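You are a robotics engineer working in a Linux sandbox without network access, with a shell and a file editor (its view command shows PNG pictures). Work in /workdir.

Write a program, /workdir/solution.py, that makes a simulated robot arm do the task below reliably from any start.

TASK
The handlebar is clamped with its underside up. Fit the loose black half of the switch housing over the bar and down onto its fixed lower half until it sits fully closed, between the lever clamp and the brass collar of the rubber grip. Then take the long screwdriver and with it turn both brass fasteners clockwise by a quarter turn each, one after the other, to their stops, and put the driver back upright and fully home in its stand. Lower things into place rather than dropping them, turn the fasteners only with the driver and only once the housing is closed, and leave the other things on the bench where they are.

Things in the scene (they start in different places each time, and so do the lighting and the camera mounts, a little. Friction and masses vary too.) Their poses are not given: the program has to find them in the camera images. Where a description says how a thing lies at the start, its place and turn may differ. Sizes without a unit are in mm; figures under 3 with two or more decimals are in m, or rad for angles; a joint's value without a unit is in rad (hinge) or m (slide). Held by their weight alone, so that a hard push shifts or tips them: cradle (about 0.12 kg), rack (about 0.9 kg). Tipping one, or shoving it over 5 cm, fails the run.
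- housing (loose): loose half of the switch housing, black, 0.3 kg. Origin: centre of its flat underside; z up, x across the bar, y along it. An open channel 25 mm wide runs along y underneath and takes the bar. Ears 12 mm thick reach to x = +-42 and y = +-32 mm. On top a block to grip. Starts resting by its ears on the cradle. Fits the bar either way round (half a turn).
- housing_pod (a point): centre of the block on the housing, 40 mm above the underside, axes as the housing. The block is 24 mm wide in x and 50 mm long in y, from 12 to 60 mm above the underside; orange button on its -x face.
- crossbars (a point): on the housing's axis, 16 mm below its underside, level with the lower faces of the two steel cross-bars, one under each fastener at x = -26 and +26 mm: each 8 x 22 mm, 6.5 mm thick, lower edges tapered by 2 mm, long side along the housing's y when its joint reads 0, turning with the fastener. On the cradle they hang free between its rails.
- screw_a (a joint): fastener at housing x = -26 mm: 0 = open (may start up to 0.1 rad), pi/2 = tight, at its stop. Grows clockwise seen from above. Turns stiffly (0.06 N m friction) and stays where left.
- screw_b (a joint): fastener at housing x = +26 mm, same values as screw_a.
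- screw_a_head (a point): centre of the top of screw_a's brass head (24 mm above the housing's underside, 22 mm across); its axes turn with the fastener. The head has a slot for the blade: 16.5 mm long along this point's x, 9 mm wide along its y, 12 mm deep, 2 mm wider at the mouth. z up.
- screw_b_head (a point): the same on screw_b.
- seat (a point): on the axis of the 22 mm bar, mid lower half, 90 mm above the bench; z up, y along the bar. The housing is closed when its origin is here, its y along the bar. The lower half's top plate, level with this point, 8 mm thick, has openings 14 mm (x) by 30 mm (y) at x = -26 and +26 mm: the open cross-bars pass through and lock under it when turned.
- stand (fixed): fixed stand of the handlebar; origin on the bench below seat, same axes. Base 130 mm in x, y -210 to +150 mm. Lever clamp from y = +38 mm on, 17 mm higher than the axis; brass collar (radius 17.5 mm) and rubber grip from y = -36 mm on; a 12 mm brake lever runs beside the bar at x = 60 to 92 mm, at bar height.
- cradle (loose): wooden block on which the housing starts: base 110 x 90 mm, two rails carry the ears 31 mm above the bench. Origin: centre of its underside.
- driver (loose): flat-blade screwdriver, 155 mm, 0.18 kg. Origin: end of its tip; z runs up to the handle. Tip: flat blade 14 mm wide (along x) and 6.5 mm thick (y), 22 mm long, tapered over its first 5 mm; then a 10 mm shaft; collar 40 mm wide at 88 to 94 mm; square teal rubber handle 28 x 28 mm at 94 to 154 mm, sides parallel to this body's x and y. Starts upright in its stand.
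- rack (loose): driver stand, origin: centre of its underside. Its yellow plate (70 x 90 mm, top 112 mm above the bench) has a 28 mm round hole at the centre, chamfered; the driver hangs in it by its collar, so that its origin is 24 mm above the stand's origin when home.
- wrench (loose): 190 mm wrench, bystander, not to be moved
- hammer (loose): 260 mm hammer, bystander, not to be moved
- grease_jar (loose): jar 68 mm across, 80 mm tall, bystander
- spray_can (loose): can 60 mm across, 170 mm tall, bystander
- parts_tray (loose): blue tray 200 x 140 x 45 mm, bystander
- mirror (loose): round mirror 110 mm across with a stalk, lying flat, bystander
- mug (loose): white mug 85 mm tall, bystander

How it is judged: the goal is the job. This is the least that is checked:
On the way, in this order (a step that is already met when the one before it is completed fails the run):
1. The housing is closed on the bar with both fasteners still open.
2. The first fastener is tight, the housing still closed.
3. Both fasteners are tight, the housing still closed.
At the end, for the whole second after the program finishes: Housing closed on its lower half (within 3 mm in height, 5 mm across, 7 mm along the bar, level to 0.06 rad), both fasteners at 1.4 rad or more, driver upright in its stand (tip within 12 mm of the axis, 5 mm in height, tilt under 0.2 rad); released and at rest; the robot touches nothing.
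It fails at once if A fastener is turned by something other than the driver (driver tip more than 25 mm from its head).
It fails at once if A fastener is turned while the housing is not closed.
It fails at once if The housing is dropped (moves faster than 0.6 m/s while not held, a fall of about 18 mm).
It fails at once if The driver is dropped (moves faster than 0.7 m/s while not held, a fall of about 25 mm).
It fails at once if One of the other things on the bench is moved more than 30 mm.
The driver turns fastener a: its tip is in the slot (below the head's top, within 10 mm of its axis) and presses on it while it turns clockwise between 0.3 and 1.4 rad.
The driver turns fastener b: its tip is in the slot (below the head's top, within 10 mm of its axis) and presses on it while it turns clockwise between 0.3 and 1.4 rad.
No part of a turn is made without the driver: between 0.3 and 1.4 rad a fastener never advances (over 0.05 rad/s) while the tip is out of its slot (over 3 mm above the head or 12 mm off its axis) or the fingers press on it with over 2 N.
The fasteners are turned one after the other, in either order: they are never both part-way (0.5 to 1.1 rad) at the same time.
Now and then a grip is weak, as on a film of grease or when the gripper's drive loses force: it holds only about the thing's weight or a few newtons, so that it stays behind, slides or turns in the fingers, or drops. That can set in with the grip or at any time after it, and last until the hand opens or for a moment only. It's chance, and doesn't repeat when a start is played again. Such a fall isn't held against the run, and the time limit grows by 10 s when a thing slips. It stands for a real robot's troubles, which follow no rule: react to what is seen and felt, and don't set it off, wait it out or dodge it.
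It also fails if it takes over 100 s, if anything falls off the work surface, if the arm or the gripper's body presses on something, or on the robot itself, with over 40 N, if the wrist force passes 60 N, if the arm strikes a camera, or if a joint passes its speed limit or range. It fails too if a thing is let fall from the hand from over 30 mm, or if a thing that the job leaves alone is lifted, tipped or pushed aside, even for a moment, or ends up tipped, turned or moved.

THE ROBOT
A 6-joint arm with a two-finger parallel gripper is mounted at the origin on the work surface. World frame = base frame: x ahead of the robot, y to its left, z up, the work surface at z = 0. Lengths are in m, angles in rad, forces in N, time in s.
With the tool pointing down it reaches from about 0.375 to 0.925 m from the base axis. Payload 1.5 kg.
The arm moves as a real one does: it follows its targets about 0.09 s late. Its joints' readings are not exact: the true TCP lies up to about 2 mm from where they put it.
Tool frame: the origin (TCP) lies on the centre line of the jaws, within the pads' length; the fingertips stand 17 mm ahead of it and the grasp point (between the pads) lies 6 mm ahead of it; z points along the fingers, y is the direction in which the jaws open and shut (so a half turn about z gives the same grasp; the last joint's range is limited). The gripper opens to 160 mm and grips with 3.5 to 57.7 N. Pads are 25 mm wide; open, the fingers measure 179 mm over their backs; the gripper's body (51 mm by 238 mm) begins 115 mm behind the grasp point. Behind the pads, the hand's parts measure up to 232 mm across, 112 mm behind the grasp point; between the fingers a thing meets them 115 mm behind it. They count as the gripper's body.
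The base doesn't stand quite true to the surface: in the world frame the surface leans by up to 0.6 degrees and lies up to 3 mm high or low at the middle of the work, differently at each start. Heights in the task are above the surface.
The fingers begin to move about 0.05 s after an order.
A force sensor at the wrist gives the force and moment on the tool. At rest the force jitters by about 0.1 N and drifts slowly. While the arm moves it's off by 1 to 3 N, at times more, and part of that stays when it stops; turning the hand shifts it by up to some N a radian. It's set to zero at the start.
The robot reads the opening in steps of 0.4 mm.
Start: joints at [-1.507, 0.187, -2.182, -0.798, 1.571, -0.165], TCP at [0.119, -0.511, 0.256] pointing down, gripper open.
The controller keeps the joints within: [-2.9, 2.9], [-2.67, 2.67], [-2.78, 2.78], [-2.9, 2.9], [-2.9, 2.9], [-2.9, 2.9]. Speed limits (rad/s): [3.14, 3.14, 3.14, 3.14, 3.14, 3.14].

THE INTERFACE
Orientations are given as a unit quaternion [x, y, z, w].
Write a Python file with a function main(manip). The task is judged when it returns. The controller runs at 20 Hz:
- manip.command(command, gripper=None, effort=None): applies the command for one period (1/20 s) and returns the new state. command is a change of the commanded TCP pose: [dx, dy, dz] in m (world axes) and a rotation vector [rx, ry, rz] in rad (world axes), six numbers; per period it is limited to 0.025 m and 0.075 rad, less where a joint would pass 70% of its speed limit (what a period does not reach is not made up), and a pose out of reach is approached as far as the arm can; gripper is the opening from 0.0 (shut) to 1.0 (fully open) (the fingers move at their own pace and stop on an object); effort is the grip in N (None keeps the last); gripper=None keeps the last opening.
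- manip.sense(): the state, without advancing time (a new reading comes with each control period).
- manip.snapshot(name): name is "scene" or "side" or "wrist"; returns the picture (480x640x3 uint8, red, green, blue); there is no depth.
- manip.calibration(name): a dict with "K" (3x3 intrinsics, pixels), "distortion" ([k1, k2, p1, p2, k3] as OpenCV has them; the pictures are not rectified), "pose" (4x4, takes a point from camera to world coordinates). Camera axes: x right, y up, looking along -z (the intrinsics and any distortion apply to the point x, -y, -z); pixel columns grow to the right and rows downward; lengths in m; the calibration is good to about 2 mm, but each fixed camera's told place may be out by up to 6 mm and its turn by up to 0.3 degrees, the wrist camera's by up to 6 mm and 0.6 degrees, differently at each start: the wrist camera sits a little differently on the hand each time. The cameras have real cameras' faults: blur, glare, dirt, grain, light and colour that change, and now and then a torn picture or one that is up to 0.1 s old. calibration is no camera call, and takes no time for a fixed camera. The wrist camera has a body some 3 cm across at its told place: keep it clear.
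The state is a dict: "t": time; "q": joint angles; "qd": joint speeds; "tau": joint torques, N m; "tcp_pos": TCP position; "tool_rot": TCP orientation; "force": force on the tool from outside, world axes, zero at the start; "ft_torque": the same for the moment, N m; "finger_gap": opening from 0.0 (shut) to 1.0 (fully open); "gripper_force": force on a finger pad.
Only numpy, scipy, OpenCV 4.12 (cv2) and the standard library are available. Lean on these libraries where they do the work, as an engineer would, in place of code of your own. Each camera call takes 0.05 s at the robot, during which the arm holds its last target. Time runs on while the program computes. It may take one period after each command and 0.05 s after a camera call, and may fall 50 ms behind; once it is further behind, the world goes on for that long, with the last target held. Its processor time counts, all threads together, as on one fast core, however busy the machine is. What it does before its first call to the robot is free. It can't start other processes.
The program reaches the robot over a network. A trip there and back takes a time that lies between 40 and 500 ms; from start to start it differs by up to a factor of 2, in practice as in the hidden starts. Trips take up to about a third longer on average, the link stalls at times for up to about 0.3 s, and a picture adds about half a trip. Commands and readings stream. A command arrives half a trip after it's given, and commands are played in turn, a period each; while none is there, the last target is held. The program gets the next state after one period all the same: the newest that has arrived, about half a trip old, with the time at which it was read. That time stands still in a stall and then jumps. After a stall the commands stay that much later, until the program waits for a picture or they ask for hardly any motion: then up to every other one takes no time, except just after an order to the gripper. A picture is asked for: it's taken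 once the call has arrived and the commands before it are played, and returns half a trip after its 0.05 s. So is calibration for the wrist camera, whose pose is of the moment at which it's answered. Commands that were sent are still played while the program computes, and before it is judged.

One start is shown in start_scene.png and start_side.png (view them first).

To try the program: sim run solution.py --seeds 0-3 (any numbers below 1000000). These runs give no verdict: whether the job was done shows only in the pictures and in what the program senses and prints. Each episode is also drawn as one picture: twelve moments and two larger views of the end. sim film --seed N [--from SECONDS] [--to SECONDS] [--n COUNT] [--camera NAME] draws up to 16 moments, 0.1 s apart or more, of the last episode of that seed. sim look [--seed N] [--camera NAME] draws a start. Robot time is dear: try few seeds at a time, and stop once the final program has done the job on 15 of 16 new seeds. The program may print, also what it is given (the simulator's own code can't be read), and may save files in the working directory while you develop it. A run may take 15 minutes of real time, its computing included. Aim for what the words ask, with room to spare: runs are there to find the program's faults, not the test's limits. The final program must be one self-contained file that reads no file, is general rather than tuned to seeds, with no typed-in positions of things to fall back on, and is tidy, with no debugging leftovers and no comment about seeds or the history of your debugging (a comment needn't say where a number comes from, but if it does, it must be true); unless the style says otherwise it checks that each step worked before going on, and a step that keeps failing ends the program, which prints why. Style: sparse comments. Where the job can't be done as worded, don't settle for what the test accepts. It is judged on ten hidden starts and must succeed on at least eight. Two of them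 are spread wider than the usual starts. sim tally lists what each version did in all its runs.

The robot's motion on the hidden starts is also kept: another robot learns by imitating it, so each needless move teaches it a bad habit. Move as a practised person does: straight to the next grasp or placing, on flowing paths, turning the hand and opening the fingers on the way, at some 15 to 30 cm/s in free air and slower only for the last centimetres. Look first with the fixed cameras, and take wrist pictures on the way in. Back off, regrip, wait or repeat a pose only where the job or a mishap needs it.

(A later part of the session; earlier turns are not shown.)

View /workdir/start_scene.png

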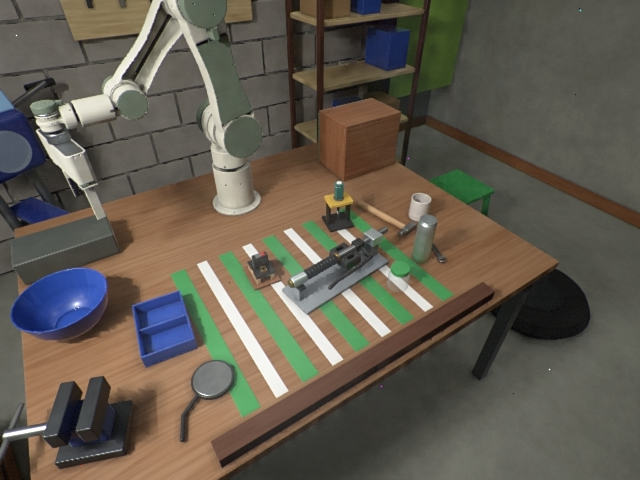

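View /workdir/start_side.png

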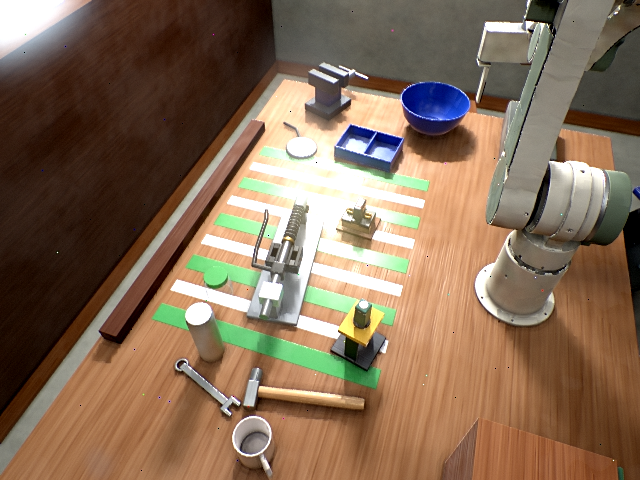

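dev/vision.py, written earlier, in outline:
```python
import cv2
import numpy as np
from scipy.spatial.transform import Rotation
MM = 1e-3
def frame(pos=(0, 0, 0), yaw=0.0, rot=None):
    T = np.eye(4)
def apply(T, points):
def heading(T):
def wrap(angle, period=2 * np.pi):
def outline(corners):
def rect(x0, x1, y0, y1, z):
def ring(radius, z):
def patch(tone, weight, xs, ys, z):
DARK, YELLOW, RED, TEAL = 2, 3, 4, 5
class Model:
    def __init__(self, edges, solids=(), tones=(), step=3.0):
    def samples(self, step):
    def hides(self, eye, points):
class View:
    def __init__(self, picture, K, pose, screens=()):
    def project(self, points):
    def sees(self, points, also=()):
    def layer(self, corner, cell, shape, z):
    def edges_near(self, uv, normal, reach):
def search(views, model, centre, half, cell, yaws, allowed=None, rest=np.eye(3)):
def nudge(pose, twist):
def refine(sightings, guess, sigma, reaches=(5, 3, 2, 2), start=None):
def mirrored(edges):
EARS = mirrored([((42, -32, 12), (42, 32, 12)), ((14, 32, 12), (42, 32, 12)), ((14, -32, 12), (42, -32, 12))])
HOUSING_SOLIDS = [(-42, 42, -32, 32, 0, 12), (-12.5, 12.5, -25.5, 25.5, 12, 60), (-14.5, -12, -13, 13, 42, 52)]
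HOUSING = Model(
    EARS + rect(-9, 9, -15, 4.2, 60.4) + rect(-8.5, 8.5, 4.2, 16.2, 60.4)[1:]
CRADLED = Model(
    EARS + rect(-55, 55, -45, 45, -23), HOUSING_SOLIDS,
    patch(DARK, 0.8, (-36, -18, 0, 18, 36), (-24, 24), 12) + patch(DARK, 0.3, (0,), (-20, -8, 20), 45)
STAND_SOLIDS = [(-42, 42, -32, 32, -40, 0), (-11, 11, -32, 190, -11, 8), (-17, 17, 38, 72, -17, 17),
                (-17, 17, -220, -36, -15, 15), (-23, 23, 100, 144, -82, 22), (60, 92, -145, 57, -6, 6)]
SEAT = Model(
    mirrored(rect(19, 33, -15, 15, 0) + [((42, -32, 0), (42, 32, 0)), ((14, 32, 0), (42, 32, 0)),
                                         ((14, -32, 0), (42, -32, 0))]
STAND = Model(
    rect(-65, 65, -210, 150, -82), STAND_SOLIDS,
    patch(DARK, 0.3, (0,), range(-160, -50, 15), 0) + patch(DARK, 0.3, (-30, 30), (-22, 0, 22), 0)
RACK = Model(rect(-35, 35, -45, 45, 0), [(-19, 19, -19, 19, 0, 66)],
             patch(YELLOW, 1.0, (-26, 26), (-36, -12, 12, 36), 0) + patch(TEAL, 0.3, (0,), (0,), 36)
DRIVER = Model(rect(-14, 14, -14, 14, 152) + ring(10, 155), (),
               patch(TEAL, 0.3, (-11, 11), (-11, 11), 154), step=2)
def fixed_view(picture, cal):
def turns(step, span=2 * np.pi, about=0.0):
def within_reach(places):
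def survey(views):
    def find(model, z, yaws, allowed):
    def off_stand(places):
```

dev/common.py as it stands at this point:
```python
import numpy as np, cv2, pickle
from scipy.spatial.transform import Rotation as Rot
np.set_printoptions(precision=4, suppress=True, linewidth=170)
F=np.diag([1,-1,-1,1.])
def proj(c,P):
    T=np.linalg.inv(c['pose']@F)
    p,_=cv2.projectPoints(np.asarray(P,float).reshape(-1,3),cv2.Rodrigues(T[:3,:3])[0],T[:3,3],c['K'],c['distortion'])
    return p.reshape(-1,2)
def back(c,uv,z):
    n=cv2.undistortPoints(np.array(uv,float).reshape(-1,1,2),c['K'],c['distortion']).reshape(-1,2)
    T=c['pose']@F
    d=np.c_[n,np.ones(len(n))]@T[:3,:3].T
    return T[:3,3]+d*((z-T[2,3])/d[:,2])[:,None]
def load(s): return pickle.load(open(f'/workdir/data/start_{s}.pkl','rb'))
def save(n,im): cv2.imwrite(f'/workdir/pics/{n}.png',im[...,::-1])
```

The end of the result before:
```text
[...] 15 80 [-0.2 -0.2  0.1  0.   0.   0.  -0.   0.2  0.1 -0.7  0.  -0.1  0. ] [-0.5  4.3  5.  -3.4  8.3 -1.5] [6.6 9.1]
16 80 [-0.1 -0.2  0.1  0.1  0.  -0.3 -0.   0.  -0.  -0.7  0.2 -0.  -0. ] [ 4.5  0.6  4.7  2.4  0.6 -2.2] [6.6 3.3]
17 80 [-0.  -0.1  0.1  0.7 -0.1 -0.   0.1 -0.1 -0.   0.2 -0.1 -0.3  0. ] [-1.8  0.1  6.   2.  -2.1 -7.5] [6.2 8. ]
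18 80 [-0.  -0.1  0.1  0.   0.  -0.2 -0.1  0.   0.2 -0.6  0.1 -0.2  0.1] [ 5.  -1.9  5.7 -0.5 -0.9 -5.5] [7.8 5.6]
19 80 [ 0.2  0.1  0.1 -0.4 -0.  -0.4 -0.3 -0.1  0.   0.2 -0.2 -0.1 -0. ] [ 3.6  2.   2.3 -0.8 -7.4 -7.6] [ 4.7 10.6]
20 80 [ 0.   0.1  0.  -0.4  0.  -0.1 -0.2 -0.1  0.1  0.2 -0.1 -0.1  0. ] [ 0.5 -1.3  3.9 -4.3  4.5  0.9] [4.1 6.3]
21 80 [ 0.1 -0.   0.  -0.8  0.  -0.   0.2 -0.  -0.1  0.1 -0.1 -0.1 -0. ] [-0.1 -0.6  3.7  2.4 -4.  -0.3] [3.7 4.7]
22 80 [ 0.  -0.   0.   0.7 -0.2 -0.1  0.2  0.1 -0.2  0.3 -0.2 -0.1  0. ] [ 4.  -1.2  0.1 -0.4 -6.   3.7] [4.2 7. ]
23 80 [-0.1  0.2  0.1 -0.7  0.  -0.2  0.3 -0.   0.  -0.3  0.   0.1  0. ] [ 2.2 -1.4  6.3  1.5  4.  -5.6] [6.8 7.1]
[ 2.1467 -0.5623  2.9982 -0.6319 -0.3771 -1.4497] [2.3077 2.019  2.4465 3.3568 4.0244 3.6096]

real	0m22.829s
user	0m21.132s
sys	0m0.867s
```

```bash
cd /workdir/dev; cat > motion.py <<'E'
from vision import *

DT = 0.05
DOWN = np.diag([1.0, -1.0, -1.0])
UP = np.array([0, 0, 1.0])
STROKE = 0.160


def hand_model(gap):
    g = gap / 2 / MM
    edges = [((25.4, -35, -118.2), (25.4, 35, -118.2))]
    solids = [(-25.5, 26.5, -119, 119, -170, -117)]
    for s, tip, far in ((-1, 0, 0), (1, 0.4, 0.8)):
        edges += [((10, s * (g + tip), 17), (-10, s * (g + tip), 17)),
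                  ((-11.3, s * (g + far), 13), (-11.3, s * (g + far), -42)),
                  ((10, s * (g + 2.7), -49.5), (-10, s * (g + 2.7), -49.5)),
                  ((11.6, s * (g + 2.7), 13), (11.6, s * (g + 2.7), -42)),
                  ((12.4, s * (g + 9.05), 14), (12.4, s * (g + 11), -75)),
                  ((12.4, s * (g + 4.5), 17.9), (12.4, s * (g + 8.5), 17.9))]
        solids += [(-13.5, 13.5, *sorted((s * (g - 1), s * (g + 12))), -117, 19),
                   (-14, 14, *sorted((s * g, s * (g + 75))), -117, -88)]
    return Model(edges, step=2.5), Model(edges, solids)


def to_pose(v):
    return frame(v[:3], rot=Rotation.from_rotvec([v[3], v[4], 0]).as_matrix() @ frame(yaw=v[5])[:3, :3] @ DOWN)


def to_vector(pose, near):
    """Tool pose as place, lean and yaw, the yaw within half a turn of near."""
    axis = np.cross(UP, -pose[:3, 2])
    lean = axis / max(np.linalg.norm(axis), 1e-9) * np.arccos(np.clip(-pose[2, 2], -1, 1))
    yaw = heading(Rotation.from_rotvec(-lean).as_matrix() @ pose[:3, :3])
    return np.r_[pose[:3, 3], lean[:2], near + wrap(yaw - near)]


def upright(pos, yaw):
    return np.r_[pos, 0, 0, yaw]


class Robot:
    def __init__(self, manip):
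        self.manip = manip
        self.state = manip.sense()
        self.goal = to_vector(self.pose, self.state["q"][0] - self.state["q"][5])
        self.watch = None
        cal = manip.calibration("wrist")
        self.state = manip.sense()
        self.K = cal["K"]
        self.told = np.linalg.inv(self.pose) @ (cal["pose"] * [1, -1, -1, 1])
        self.camera, self.finger_views = None, []

    @property
    def pose(self):
        return frame(self.state["tcp_pos"], rot=Rotation.from_quat(self.state["tool_rot"]).as_matrix())

    @property
    def gap(self):
        return self.state["finger_gap"] * STROKE

    def step(self, goal, gap=None, effort=None):
        turn = Rotation.from_matrix(to_pose(goal)[:3, :3] @ to_pose(self.goal)[:3, :3].T).as_rotvec()
        self.state = self.manip.command(np.r_[goal[:3] - self.goal[:3], turn],
                                        gripper=None if gap is None else gap / STROKE, effort=effort)
        self.goal = np.array(goal, float)
        if self.watch:
            self.watch()

    def hold(self, seconds):
        for _ in range(round(seconds / DT)):
            self.step(self.goal)

    def glide(self, *legs, gap=None, ease=0.45):
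        """Follow (goal, speed) legs as one flowing move."""
        knots, times = [self.goal], [0.0]
        for goal, speed in legs:
            change = goal - knots[-1]
            times.append(times[-1] + max(np.linalg.norm(change[:3]) / speed, np.linalg.norm(change[3:]) / 1.3, DT))
            knots.append(goal)
        window = np.hanning(round(ease / DT) + 2)[1:-1]
        at = np.arange(2 - len(window), np.ceil(times[-1] / DT) + len(window)) * DT
        path = [np.convolve(np.interp(at, times, k), window / window.sum(), "valid") for k in np.transpose(knots)]
        for i, goal in enumerate(np.transpose(path)):
            self.step(goal, gap if i == 0 else None)

    def settle(self):
        recent = []
        for _ in range(30):
            self.step(self.goal)
            if not recent or self.state["t"] > recent[-1][0]:
                recent.append((self.state["t"], to_vector(self.pose, self.goal[5])))
            if len(recent) >= 3:
                moved = np.ptp([v for _, v in recent[-3:]], axis=0)
                if np.linalg.norm(moved[:3]) < 0.0006 and np.linalg.norm(moved[3:]) < 0.004:
                    return

    def squeeze(self, gap, effort=None):
        self.step(self.goal, gap, effort)
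        start, gaps = self.state["t"], []
        while self.state["t"] < start + 2.5:
            self.step(self.goal)
            gaps.append(self.gap)
            if abs(self.gap - gap) < 0.001 or (gap == 0 and self.state["gripper_force"] > 0.6 * effort
                                               and np.ptp(gaps[-2:]) < 0.0005 and len(gaps) > 2):
                return

    def look(self):
        picture = self.manip.snapshot("wrist")
        self.state = self.manip.sense()
        return View(picture, self.K, self.pose @ self.camera, [(hand_model(self.gap)[1], self.pose)])

    def calibrate(self):
        picture = self.manip.snapshot("wrist")
        self.state = self.manip.sense()
        view, (fingers, _) = View(picture, self.K, self.told), hand_model(self.gap)
        shifts = np.mgrid[-8:9, -8:9, -8:9:2].reshape(3, -1).T * MM
        shift = shifts[agreement(view, fingers, [frame(s) for s in shifts], 1.5).argmax()]
        hand, share = refine([(view, fingers)], np.eye(4), [0.004] * 3 + [0.005] * 3, (6, 4, 3, 2, 2), np.r_[shift, 0, 0, 0])
        self.camera = np.linalg.inv(hand) @ self.told
        return share
E
cat > rec.py <<'E'
import pickle, numpy as np, time, traceback, sys
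class Rec:
    def __init__(s,m): s.m=m; s.log=[]; s.pics=[]; s.cal={}; s.notes=[]; s.p=np.zeros(3)
    def command(s,c,gripper=None,effort=None):
        st=s.m.command(c,gripper=gripper,effort=effort); s.p=s.p+np.asarray(c[:3]); s.log.append((np.array(c),gripper,effort,st,s.p)); return st
    def sense(s): return s.m.sense()
    def snapshot(s,n):
        im=s.m.snapshot(n); s.pics.append((n,im,s.m.sense(),len(s.log))); return im
    def calibration(s,n):
        c=s.m.calibration(n); s.cal.setdefault(n,(c,s.m.sense())); return c
    def dump(s,name=None):
        key=int(abs(s.m.calibration('scene')['pose'][0,3]*1e6))
        pickle.dump(dict(log=s.log,pics=s.pics,cal=s.cal,notes=s.notes),open('/workdir/data/%s.pkl'%(name or 'run_%d'%key),'wb')); print('KEY',key)
E
cat > exp2.py <<'E'
import sys; sys.path.insert(0,'/workdir/dev')
from motion import *
from rec import Rec
np.set_printoptions(precision=4,suppress=True,linewidth=150)
def show(n,T,*a): print(n,T[:3,3]*1e3,Rotation.from_matrix(T[:3,:3]).as_euler('zyx'),*a)
def go(m):
    V=[fixed_view(m.snapshot(n),m.calibration(n)) for n in('scene','side')]
    r=Robot(m); print('cal',r.calibrate(),(r.camera-r.told)[:3,3])
    (seat,_),(rack,_),(hou,_)=survey(V)
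    yaw=wrap(heading(hou),np.pi)
    r.glide((upright([*hou[:2,3],0.25],yaw),0.27),(upright([*hou[:2,3],0.145],yaw),0.2),gap=0.08); r.settle()
    v=r.look(); r.goal=to_vector(r.pose,r.goal[5])
    hou,sc=search([v],HOUSING,hou[:3,3],0.03,0.0015,turns(0.06)); show('h',hou,sc)
    hou,sh=refine([(v,HOUSING)],hou,[.005,.005,.003,.005,.005,.1]); show('h',hou,sh)
    yaw=wrap(heading(hou),np.pi)
    g=hou[:3,3]+0.044*UP
    r.glide((upright(g+0.035*UP,yaw),0.15),(upright(g,yaw),0.1)); r.settle(); r.squeeze(0,30); print('gap',r.gap)
    inh=np.linalg.inv(r.pose)@hou; show('inh',inh)
    sy=heading(seat); lk=apply(seat,[-0.08,0,0.06+0.044])
    r.glide((upright([*g[:2],lk[2]-0.02],yaw),0.2),(upright(lk,sy),0.25)); r.settle(); v=r.look()
    h2,sh=refine([(v,HOUSING)],r.pose@inh,[.003,.001,.003,.005,.03,.005]); inh=np.linalg.inv(r.pose)@h2; show('inh',inh,sh)
    v.screens.append((HOUSING,h2))
    seat,sc=search([v],SEAT,seat[:3,3],0.02,0.001,turns(0.02,0.3,sy)); show('seat',seat,sc)
    seat,sh=refine([(v,SEAT)],seat,[.005,.005,.004,.005,.005,.1]); show('seat',seat,sh)
    hy=heading(seat)+wrap(heading(h2)-heading(seat),2*np.pi)-wrap(heading(h2)-heading(seat),np.pi)
    t=to_vector(frame(seat[:3,3],hy)@np.linalg.inv(inh),r.goal[5]); t[3:5]=0; t[:3]=seat[:3,3]-to_pose(t)[:3,:3]@inh[:3,3]; print(t)
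    up=np.array([0,0,1.,0,0,0])
    r.glide((t+0.04*up,0.15),(t+0.024*up,0.06)); r.settle(); f0=r.state['force'].copy(); print('descent from',len(m.log))
    for i in range(200):
        dz=r.goal[2]-t[2]
        r.step(r.goal-up*(0.001 if dz>0.004 else 0.0003))
        f=r.state['force']-f0
        print(i,round(dz*1e3,1),(apply(r.pose,inh[:3,3])-seat[:3,3])*1e3,f)
        if f[2]>10: break
    for i in range(10):
        r.step(r.goal); print((apply(r.pose,inh[:3,3])-seat[:3,3])*1e3,r.state['force']-f0)
    r.glide((r.goal+0.002*up,0.02),ease=0.1)
    r.squeeze(0.074); v=r.look()
    h3,sh=refine([(v,HOUSING)],r.pose@inh,[.003,.003,.003,.02,.02,.02]); show('closed',np.linalg.inv(seat)@h3,sh)
    p=r.goal.copy(); lk=rack[:3,3]+0.118*UP
    r.glide((p+0.12*up,0.2),(upright(lk+0.01*UP,0),0.27),(upright(lk,0),0.1),gap=0.07); r.settle(); v=r.look()
    rack,sc=search([v],RACK,rack[:3,3],0.03,0.0015,turns(0.05,np.pi)); rack,sh=refine([(v,RACK)],rack,[.005,.005,.004,.005,.005,.1]); show('rack',rack,sc,sh)
    drv,sc=search([v],DRIVER,rack[:3,3]-0.088*UP,0.012,0.001,turns(0.05,np.pi/2)); drv,sh=refine([(v,DRIVER)],drv,[.005,.005,.001,.002,.002,.1]); show('drv',drv,sc,sh)
    dy=heading(drv)
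    for yaw,pitch in ((dy,0),(dy+np.pi/2,0),(dy+np.pi/2,0.2),(dy,0.2)):
        t=upright(apply(drv,[0,0,0.118]),yaw); t[3:5]=pitch*np.array([-np.sin(yaw),np.cos(yaw)]); t[:3]+=0.004*UP*(pitch>0)
        r.glide((t+0.07*up,0.15)); r.glide((t,0.12)); r.settle(); r.squeeze(0,30); print('gap',r.gap); r.look()
        side=np.array([0.1,-0.03,0,0,0,0])
        r.glide((t+0.14*up,0.2),(t+0.14*up+side,0.2)); r.settle(); r.look(); m.snapshot('scene'); m.snapshot('side')
        r.glide((t+0.14*up,0.2),(t+0.01*up,0.15),(t,0.03)); r.settle(); r.squeeze(0.06); r.glide((r.goal+0.07*up,0.15))
def main(m):
    m=Rec(m)
    try: go(m)
    finally: m.dump('exp2')
E
cd ..; sim run dev/exp2.py --seeds 2
```

```text
seed 2: ran (55.19 s, 0.67 s of it while the program computed)
  peaks (forces smoothed over 0.04 s; joint_speed as a share of its limit): {'wrist_N': 6.85, 'joint_speed': 0.41}
  printed:
    cal 1.0 [ 0.0056 -0.0011  0.0008]
    h [437.5 316.5  31. ] [-0.2016  0.     -0.    ] 1.1945171356201172
    h [438.4391 316.2576  32.056 ] [-0.1804 -0.0014  0.0035] 0.8256880733944955
    gap 0.04992348087021756
    inh [-0.2256 -0.4209 43.5706] [ 0.0011 -0.0012 -3.1377]
    inh [ 1.1668  0.1353 41.5753] [ 0.0008 -0.0094 -3.1385] 0.6721311475409836
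    seat [708.   5.  90.] [-0.1716  0.     -0.    ] 0.7554082870483398
    seat [707.6212   4.5184  86.6636] [-0.1614  0.0002  0.0004] 0.8916666666666667
    [ 0.7065  0.0048  0.1282  0.      0.     -0.1622]
    descent from 206
    0 24.0 [ 0.1386 -0.6792 23.9324] [0.1964 0.2488 0.263 ]
    1 23.0 [ 0.1742 -0.6033 23.9577] [0.069  0.2685 0.3421]
    2 22.0 [ 0.0345 -0.6251 23.776 ] [-0.2866  0.2025 -0.1588]
    3 21.0 [ 0.3183 -0.6872 23.7062] [-0.128   0.1124  0.2534]
    4 20.0 [ 0.7605 -0.6768 23.0453] [0.4349 0.2518 0.4334]
    5 19.0 [ 0.466  -0.6931 21.6303] [ 0.2902  0.5438 -0.2073]
    6 18.0 [ 0.0324 -0.6704 20.2486] [ 0.2655 -0.0572 -0.1374]
    7 17.0 [-0.3777 -0.5824 18.5245] [ 0.0949 -0.0424 -0.202 ]
    8 16.0 [-0.4242 -0.5549 17.3857] [-0.0793  0.2295 -0.1045]
    9 15.0 [-0.2685 -0.6001 16.5037] [-0.1124  0.3162 -0.0697]
    10 14.0 [-0.0891 -0.6516 15.6674] [0.0385 0.2474 0.2071]
    11 13.0 [-0.0007 -0.6381 14.783 ] [-0.0252 -0.1055  0.1026]
    12 12.0 [-0.0139 -0.6267 13.7838] [ 0.1278 -0.1013 -0.083 ]
    13 11.0 [-0.0791 -0.624  12.7296] [ 0.0975  0.151  -0.1719]
    14 10.0 [-0.1024 -0.6362 11.8862] [-0.1021 -0.1078 -0.1319]
    15 9.0 [-0.0993 -0.6338 10.8856] [-0.0257  0.0589  0.1652]
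    16 8.0 [-0.1069 -0.6101  9.7077] [0.0506 0.1111 0.2257]
    17 7.0 [-0.0786 -0.6366  8.7385] [0.069  0.2496 0.136 ]
    18 6.0 [-0.0721 -0.6496  7.9027] [-0.1188  0.3044  0.2497]
    19 5.0 [-0.0182 -0.6365  7.1165] [0.2365 0.4253 0.3487]
    20 4.0 [ 0.2047 -0.6739  6.1523] [0.3385 0.2642 0.213 ]
    21 3.7 [ 0.2974 -0.7001  5.2491] [ 0.8492 -0.0743  0.2957]
    22 3.4 [ 0.4137 -0.7386  4.3887] [-7.9442 -0.7115 14.4919]
    [ 0.9343 -0.7227  4.4   ] [-2.2226 -0.0671  7.1166]
    [ 1.2032 -0.7081  4.3919] [-2.4348  0.0247  7.3289]
    [ 1.3698 -0.7059  4.3908] [-2.6073  0.0211  8.4663]
    [ 1.4261 -0.7087  4.4021] [-2.8552  0.0342  8.8714]
    [ 1.4208 -0.7065  4.392 ] [-3.0578  0.0485  9.5435]
    [ 1.4197 -0.7109  4.3825] [-3.1277 -0.0054 10.2328]
    [ 1.4196 -0.719   4.3857] [-3.2464 -0.02   10.3774]
    [ 1.432  -0.7079  4.3982] [-3.2505 -0.0868 10.3659]
    [ 1.425  -0.7176  4.3974] [-3.1996 -0.0825 10.3826]
    [ 1.4202 -0.7104  4.3794] [-3.1441 -0.0623 10.3394]
    closed [-1.3359  0.1427  0.7819] [ 0.0013 -0.0091  0.0118] 0.7878787878787878
    rack [ 528.3353 -166.1922  109.1625] [-0.2079  0.0001  0.0004] 1.828348159790039 0.9545454545454546
    drv [ 528.314  -166.9045   21.0917] [-0.4014 -0.      0.    ] 1.0260200500488281 0.8043478260869565
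    gap 0.027819954988747193
    gap 0.027819954988747193
    gap 0.027819954988747193
    gap 0.027819954988747193
    KEY 1304840
seed 2 drawn, picture: /workdir/pics/film_27_2.png
1 run
```

```bash
cd /workdir/dev; cat > m8.py <<'E'
from common import *
d=pickle.load(open('/workdir/data/exp2.pkl','rb'))
W=[p[1] for p in d['pics'] if p[0]=='wrist']; print(len(W))
save('z1',np.vstack([np.hstack(W[1:4]),np.hstack(W[4:7])]))
def z(im): return cv2.resize((255*(im[150:400,245:405]/255.)**0.7).astype(np.uint8),None,fx=3,fy=3,interpolation=cv2.INTER_CUBIC)
save('z2',np.vstack([np.hstack([z(W[i]) for i in (5,7,9,11)]),np.hstack([z(W[i]) for i in (6,8,10,12)])]))
for i in range(95,135): s=d['log'][i][3]; print(i,round(s['t'],2),d['log'][i][1],s['tcp_pos']*1e3,s['force'],s['ft_torque'],round(s['finger_gap']*160,1),round(s['gripper_force'],1))
E
python3 m8.py
```

View /workdir/pics/z1.png

View /workdir/pics/z2.png

View /workdir/pics/film_27_2.png

```text
13
95 6.17 None [439.5769 319.2851 149.3807] [-0.0647  0.2646  0.6505] [ 0.0249  0.0339 -0.0007] 80.0 0.0
96 6.22 None [439.8167 319.2802 148.6711] [-0.0463  0.0231  0.6693] [0.0228 0.0348 0.0017] 80.0 0.0
97 6.28 None [440.1386 319.2266 146.288 ] [ 0.0535 -0.3671  1.0522] [0.0269 0.0252 0.0041] 80.0 0.0
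98 6.31 None [440.1945 319.1314 143.8941] [0.055  0.5038 0.9985] [0.0331 0.0209 0.0033] 80.0 0.0
99 6.37 None [439.9682 318.5794 137.7658] [-0.0103  1.0449  0.9556] [0.0353 0.0141 0.0012] 80.0 0.0
100 6.42 None [439.3997 317.6571 129.7458] [ 0.0767 -0.1158  0.1463] [ 0.012   0.0218 -0.001 ] 80.0 0.0
101 6.47 None [438.9865 316.9729 123.5684] [0.2948 0.5687 0.38  ] [0.0094 0.0139 0.0018] 80.0 0.0
102 6.53 None [438.5269 316.165  115.0822] [ 0.5337 -0.4801 -0.5479] [ 0.0106  0.0193 -0.0062] 80.0 0.0
103 6.58 None [438.2361 315.6641 108.3306] [ 0.3497 -0.1737 -0.9739] [0.0092 0.018  0.0037] 80.0 0.0
104 6.62 None [438.1463 315.4095 102.3047] [-0.264  -0.5202 -0.3412] [0.0088 0.0155 0.0003] 80.0 0.0
105 6.67 None [438.1906 315.3441  97.7396] [-0.3808 -0.323  -0.5814] [ 0.0095  0.0122 -0.0002] 80.0 0.0
106 6.72 None [438.2922 315.3898  91.8361] [ 0.4291  0.5897 -0.3622] [ 0.0201  0.0153 -0.0016] 80.0 0.0
107 6.77 None [438.3282 315.4139  87.8532] [ 0.696   0.3689 -0.2393] [0.0225 0.0055 0.0015] 80.0 0.0
108 6.83 None [438.192  315.3816  82.7609] [ 0.5261  0.1945 -0.1711] [0.0196 0.0045 0.0021] 80.0 0.0
109 6.88 None [438.0466 315.3087  79.2396] [ 0.1574 -0.0769  0.0767] [ 0.0128  0.0103 -0.008 ] 80.0 0.0
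110 6.92 None [437.9464 315.2903  76.7623] [ 0.1414  0.1239 -0.193 ] [ 0.025   0.0111 -0.0044] 80.0 0.0
111 6.97 None [437.9839 315.3329  75.5727] [-0.0228  0.0267 -0.5337] [0.0175 0.0135 0.0015] 80.0 0.0
112 7.03 None [438.2503 315.4766  75.0672] [ 0.0175  0.2641 -0.3279] [ 0.0092  0.0126 -0.0056] 80.0 0.0
113 7.07 None [438.5309 315.6442  75.285 ] [-0.0595  0.0622 -0.0298] [ 0.0145  0.0125 -0.0004] 80.0 0.0
114 7.12 None [438.8324 315.8394  75.6408] [0.1992 0.1311 0.4947] [ 0.0162 -0.004  -0.003 ] 80.0 0.0
115 7.17 None [438.7526 315.7778  75.5281] [ 0.0707  0.1433 -0.0756] [ 0.015   0.0157 -0.0084] 80.0 0.0
116 7.22 0.0 [438.6585 315.7391  75.5238] [-0.218   0.0475 -0.0263] [ 0.0161  0.0122 -0.0009] 80.0 0.0
117 7.28 None [438.683  315.7764  75.6124] [-0.0848  0.0495  0.4244] [ 0.0197  0.011  -0.0027] 80.0 0.0
118 7.33 None [438.6715 315.7429  75.6258] [-0.1286  0.0518  0.0934] [0.0136 0.0095 0.0012] 79.3 0.0
119 7.38 None [438.6568 315.7281  75.6269] [-0.1524  0.086   0.0773] [ 0.0177  0.0074 -0.0007] 73.2 0.0
120 7.42 None [438.6278 315.7414  75.6228] [-0.2106  0.0746  0.0995] [ 0.0208  0.0087 -0.0011] 64.4 0.0
121 7.47 None [438.6137 315.7388  75.6186] [-0.2423 -0.002   0.1408] [ 0.0147  0.01   -0.0028] 54.9 0.0
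122 7.53 None [438.6002 315.8055  75.6331] [-0.2316 -0.103   0.4783] [ 0.0363  0.0662 -0.0055] 49.9 29.9
123 7.58 None [438.6075 315.8041  75.6265] [ 0.083   0.0716 -0.2741] [ 0.1096 -0.0426 -0.0066] 49.9 29.9
124 7.62 None [438.5837 315.8099  75.6178] [ 0.0895 -0.0029 -0.3066] [ 0.1066 -0.0558 -0.0037] 49.9 29.9
125 7.67 None [438.603  315.8121  75.6336] [ 0.0912  0.1397 -0.3283] [ 0.1131 -0.0684 -0.0085] 49.9 29.9
126 7.71 None [438.6107 315.8186  75.6425] [-0.0088  0.1415 -0.3615] [ 0.1126 -0.0683 -0.0079] 49.9 29.9
127 7.78 None [438.5368 315.8008  75.6489] [ 0.6677  0.6665 -2.3201] [ 0.1807 -0.1767 -0.0147] 49.9 29.9
128 7.83 None [437.991  315.433   75.7015] [ 0.2234  0.2865 -3.7038] [ 0.1004 -0.1485  0.0006] 49.9 29.9
129 7.88 None [436.7966 314.8043  76.263 ] [-0.3401 -0.1559 -5.6117] [ 0.028   0.0165 -0.0059] 49.9 29.9
130 7.92 None [435.9753 314.3724  78.1056] [-0.6434 -0.3937 -6.3582] [-0.0018  0.0536  0.0036] 49.9 29.9
131 7.97 None [435.7844 314.2862  83.8548] [-0.4778 -0.0132 -5.9038] [ 0.0385  0.0069 -0.0016] 49.9 29.9
132 8.01 None [435.9469 314.3387  88.6352] [ 0.2172  0.342  -4.9322] [ 0.0531 -0.063   0.0034] 49.9 29.9
133 8.07 None [435.779  314.2934  98.4745] [-0.5245  0.3178 -4.5807] [ 0.018  -0.0095 -0.0019] 49.9 29.9
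134 8.12 None [435.7249 314.3531 109.8435] [ 0.0551  0.3249 -4.246 ] [ 0.0322  0.0262 -0.0063] 49.9 29.9
```

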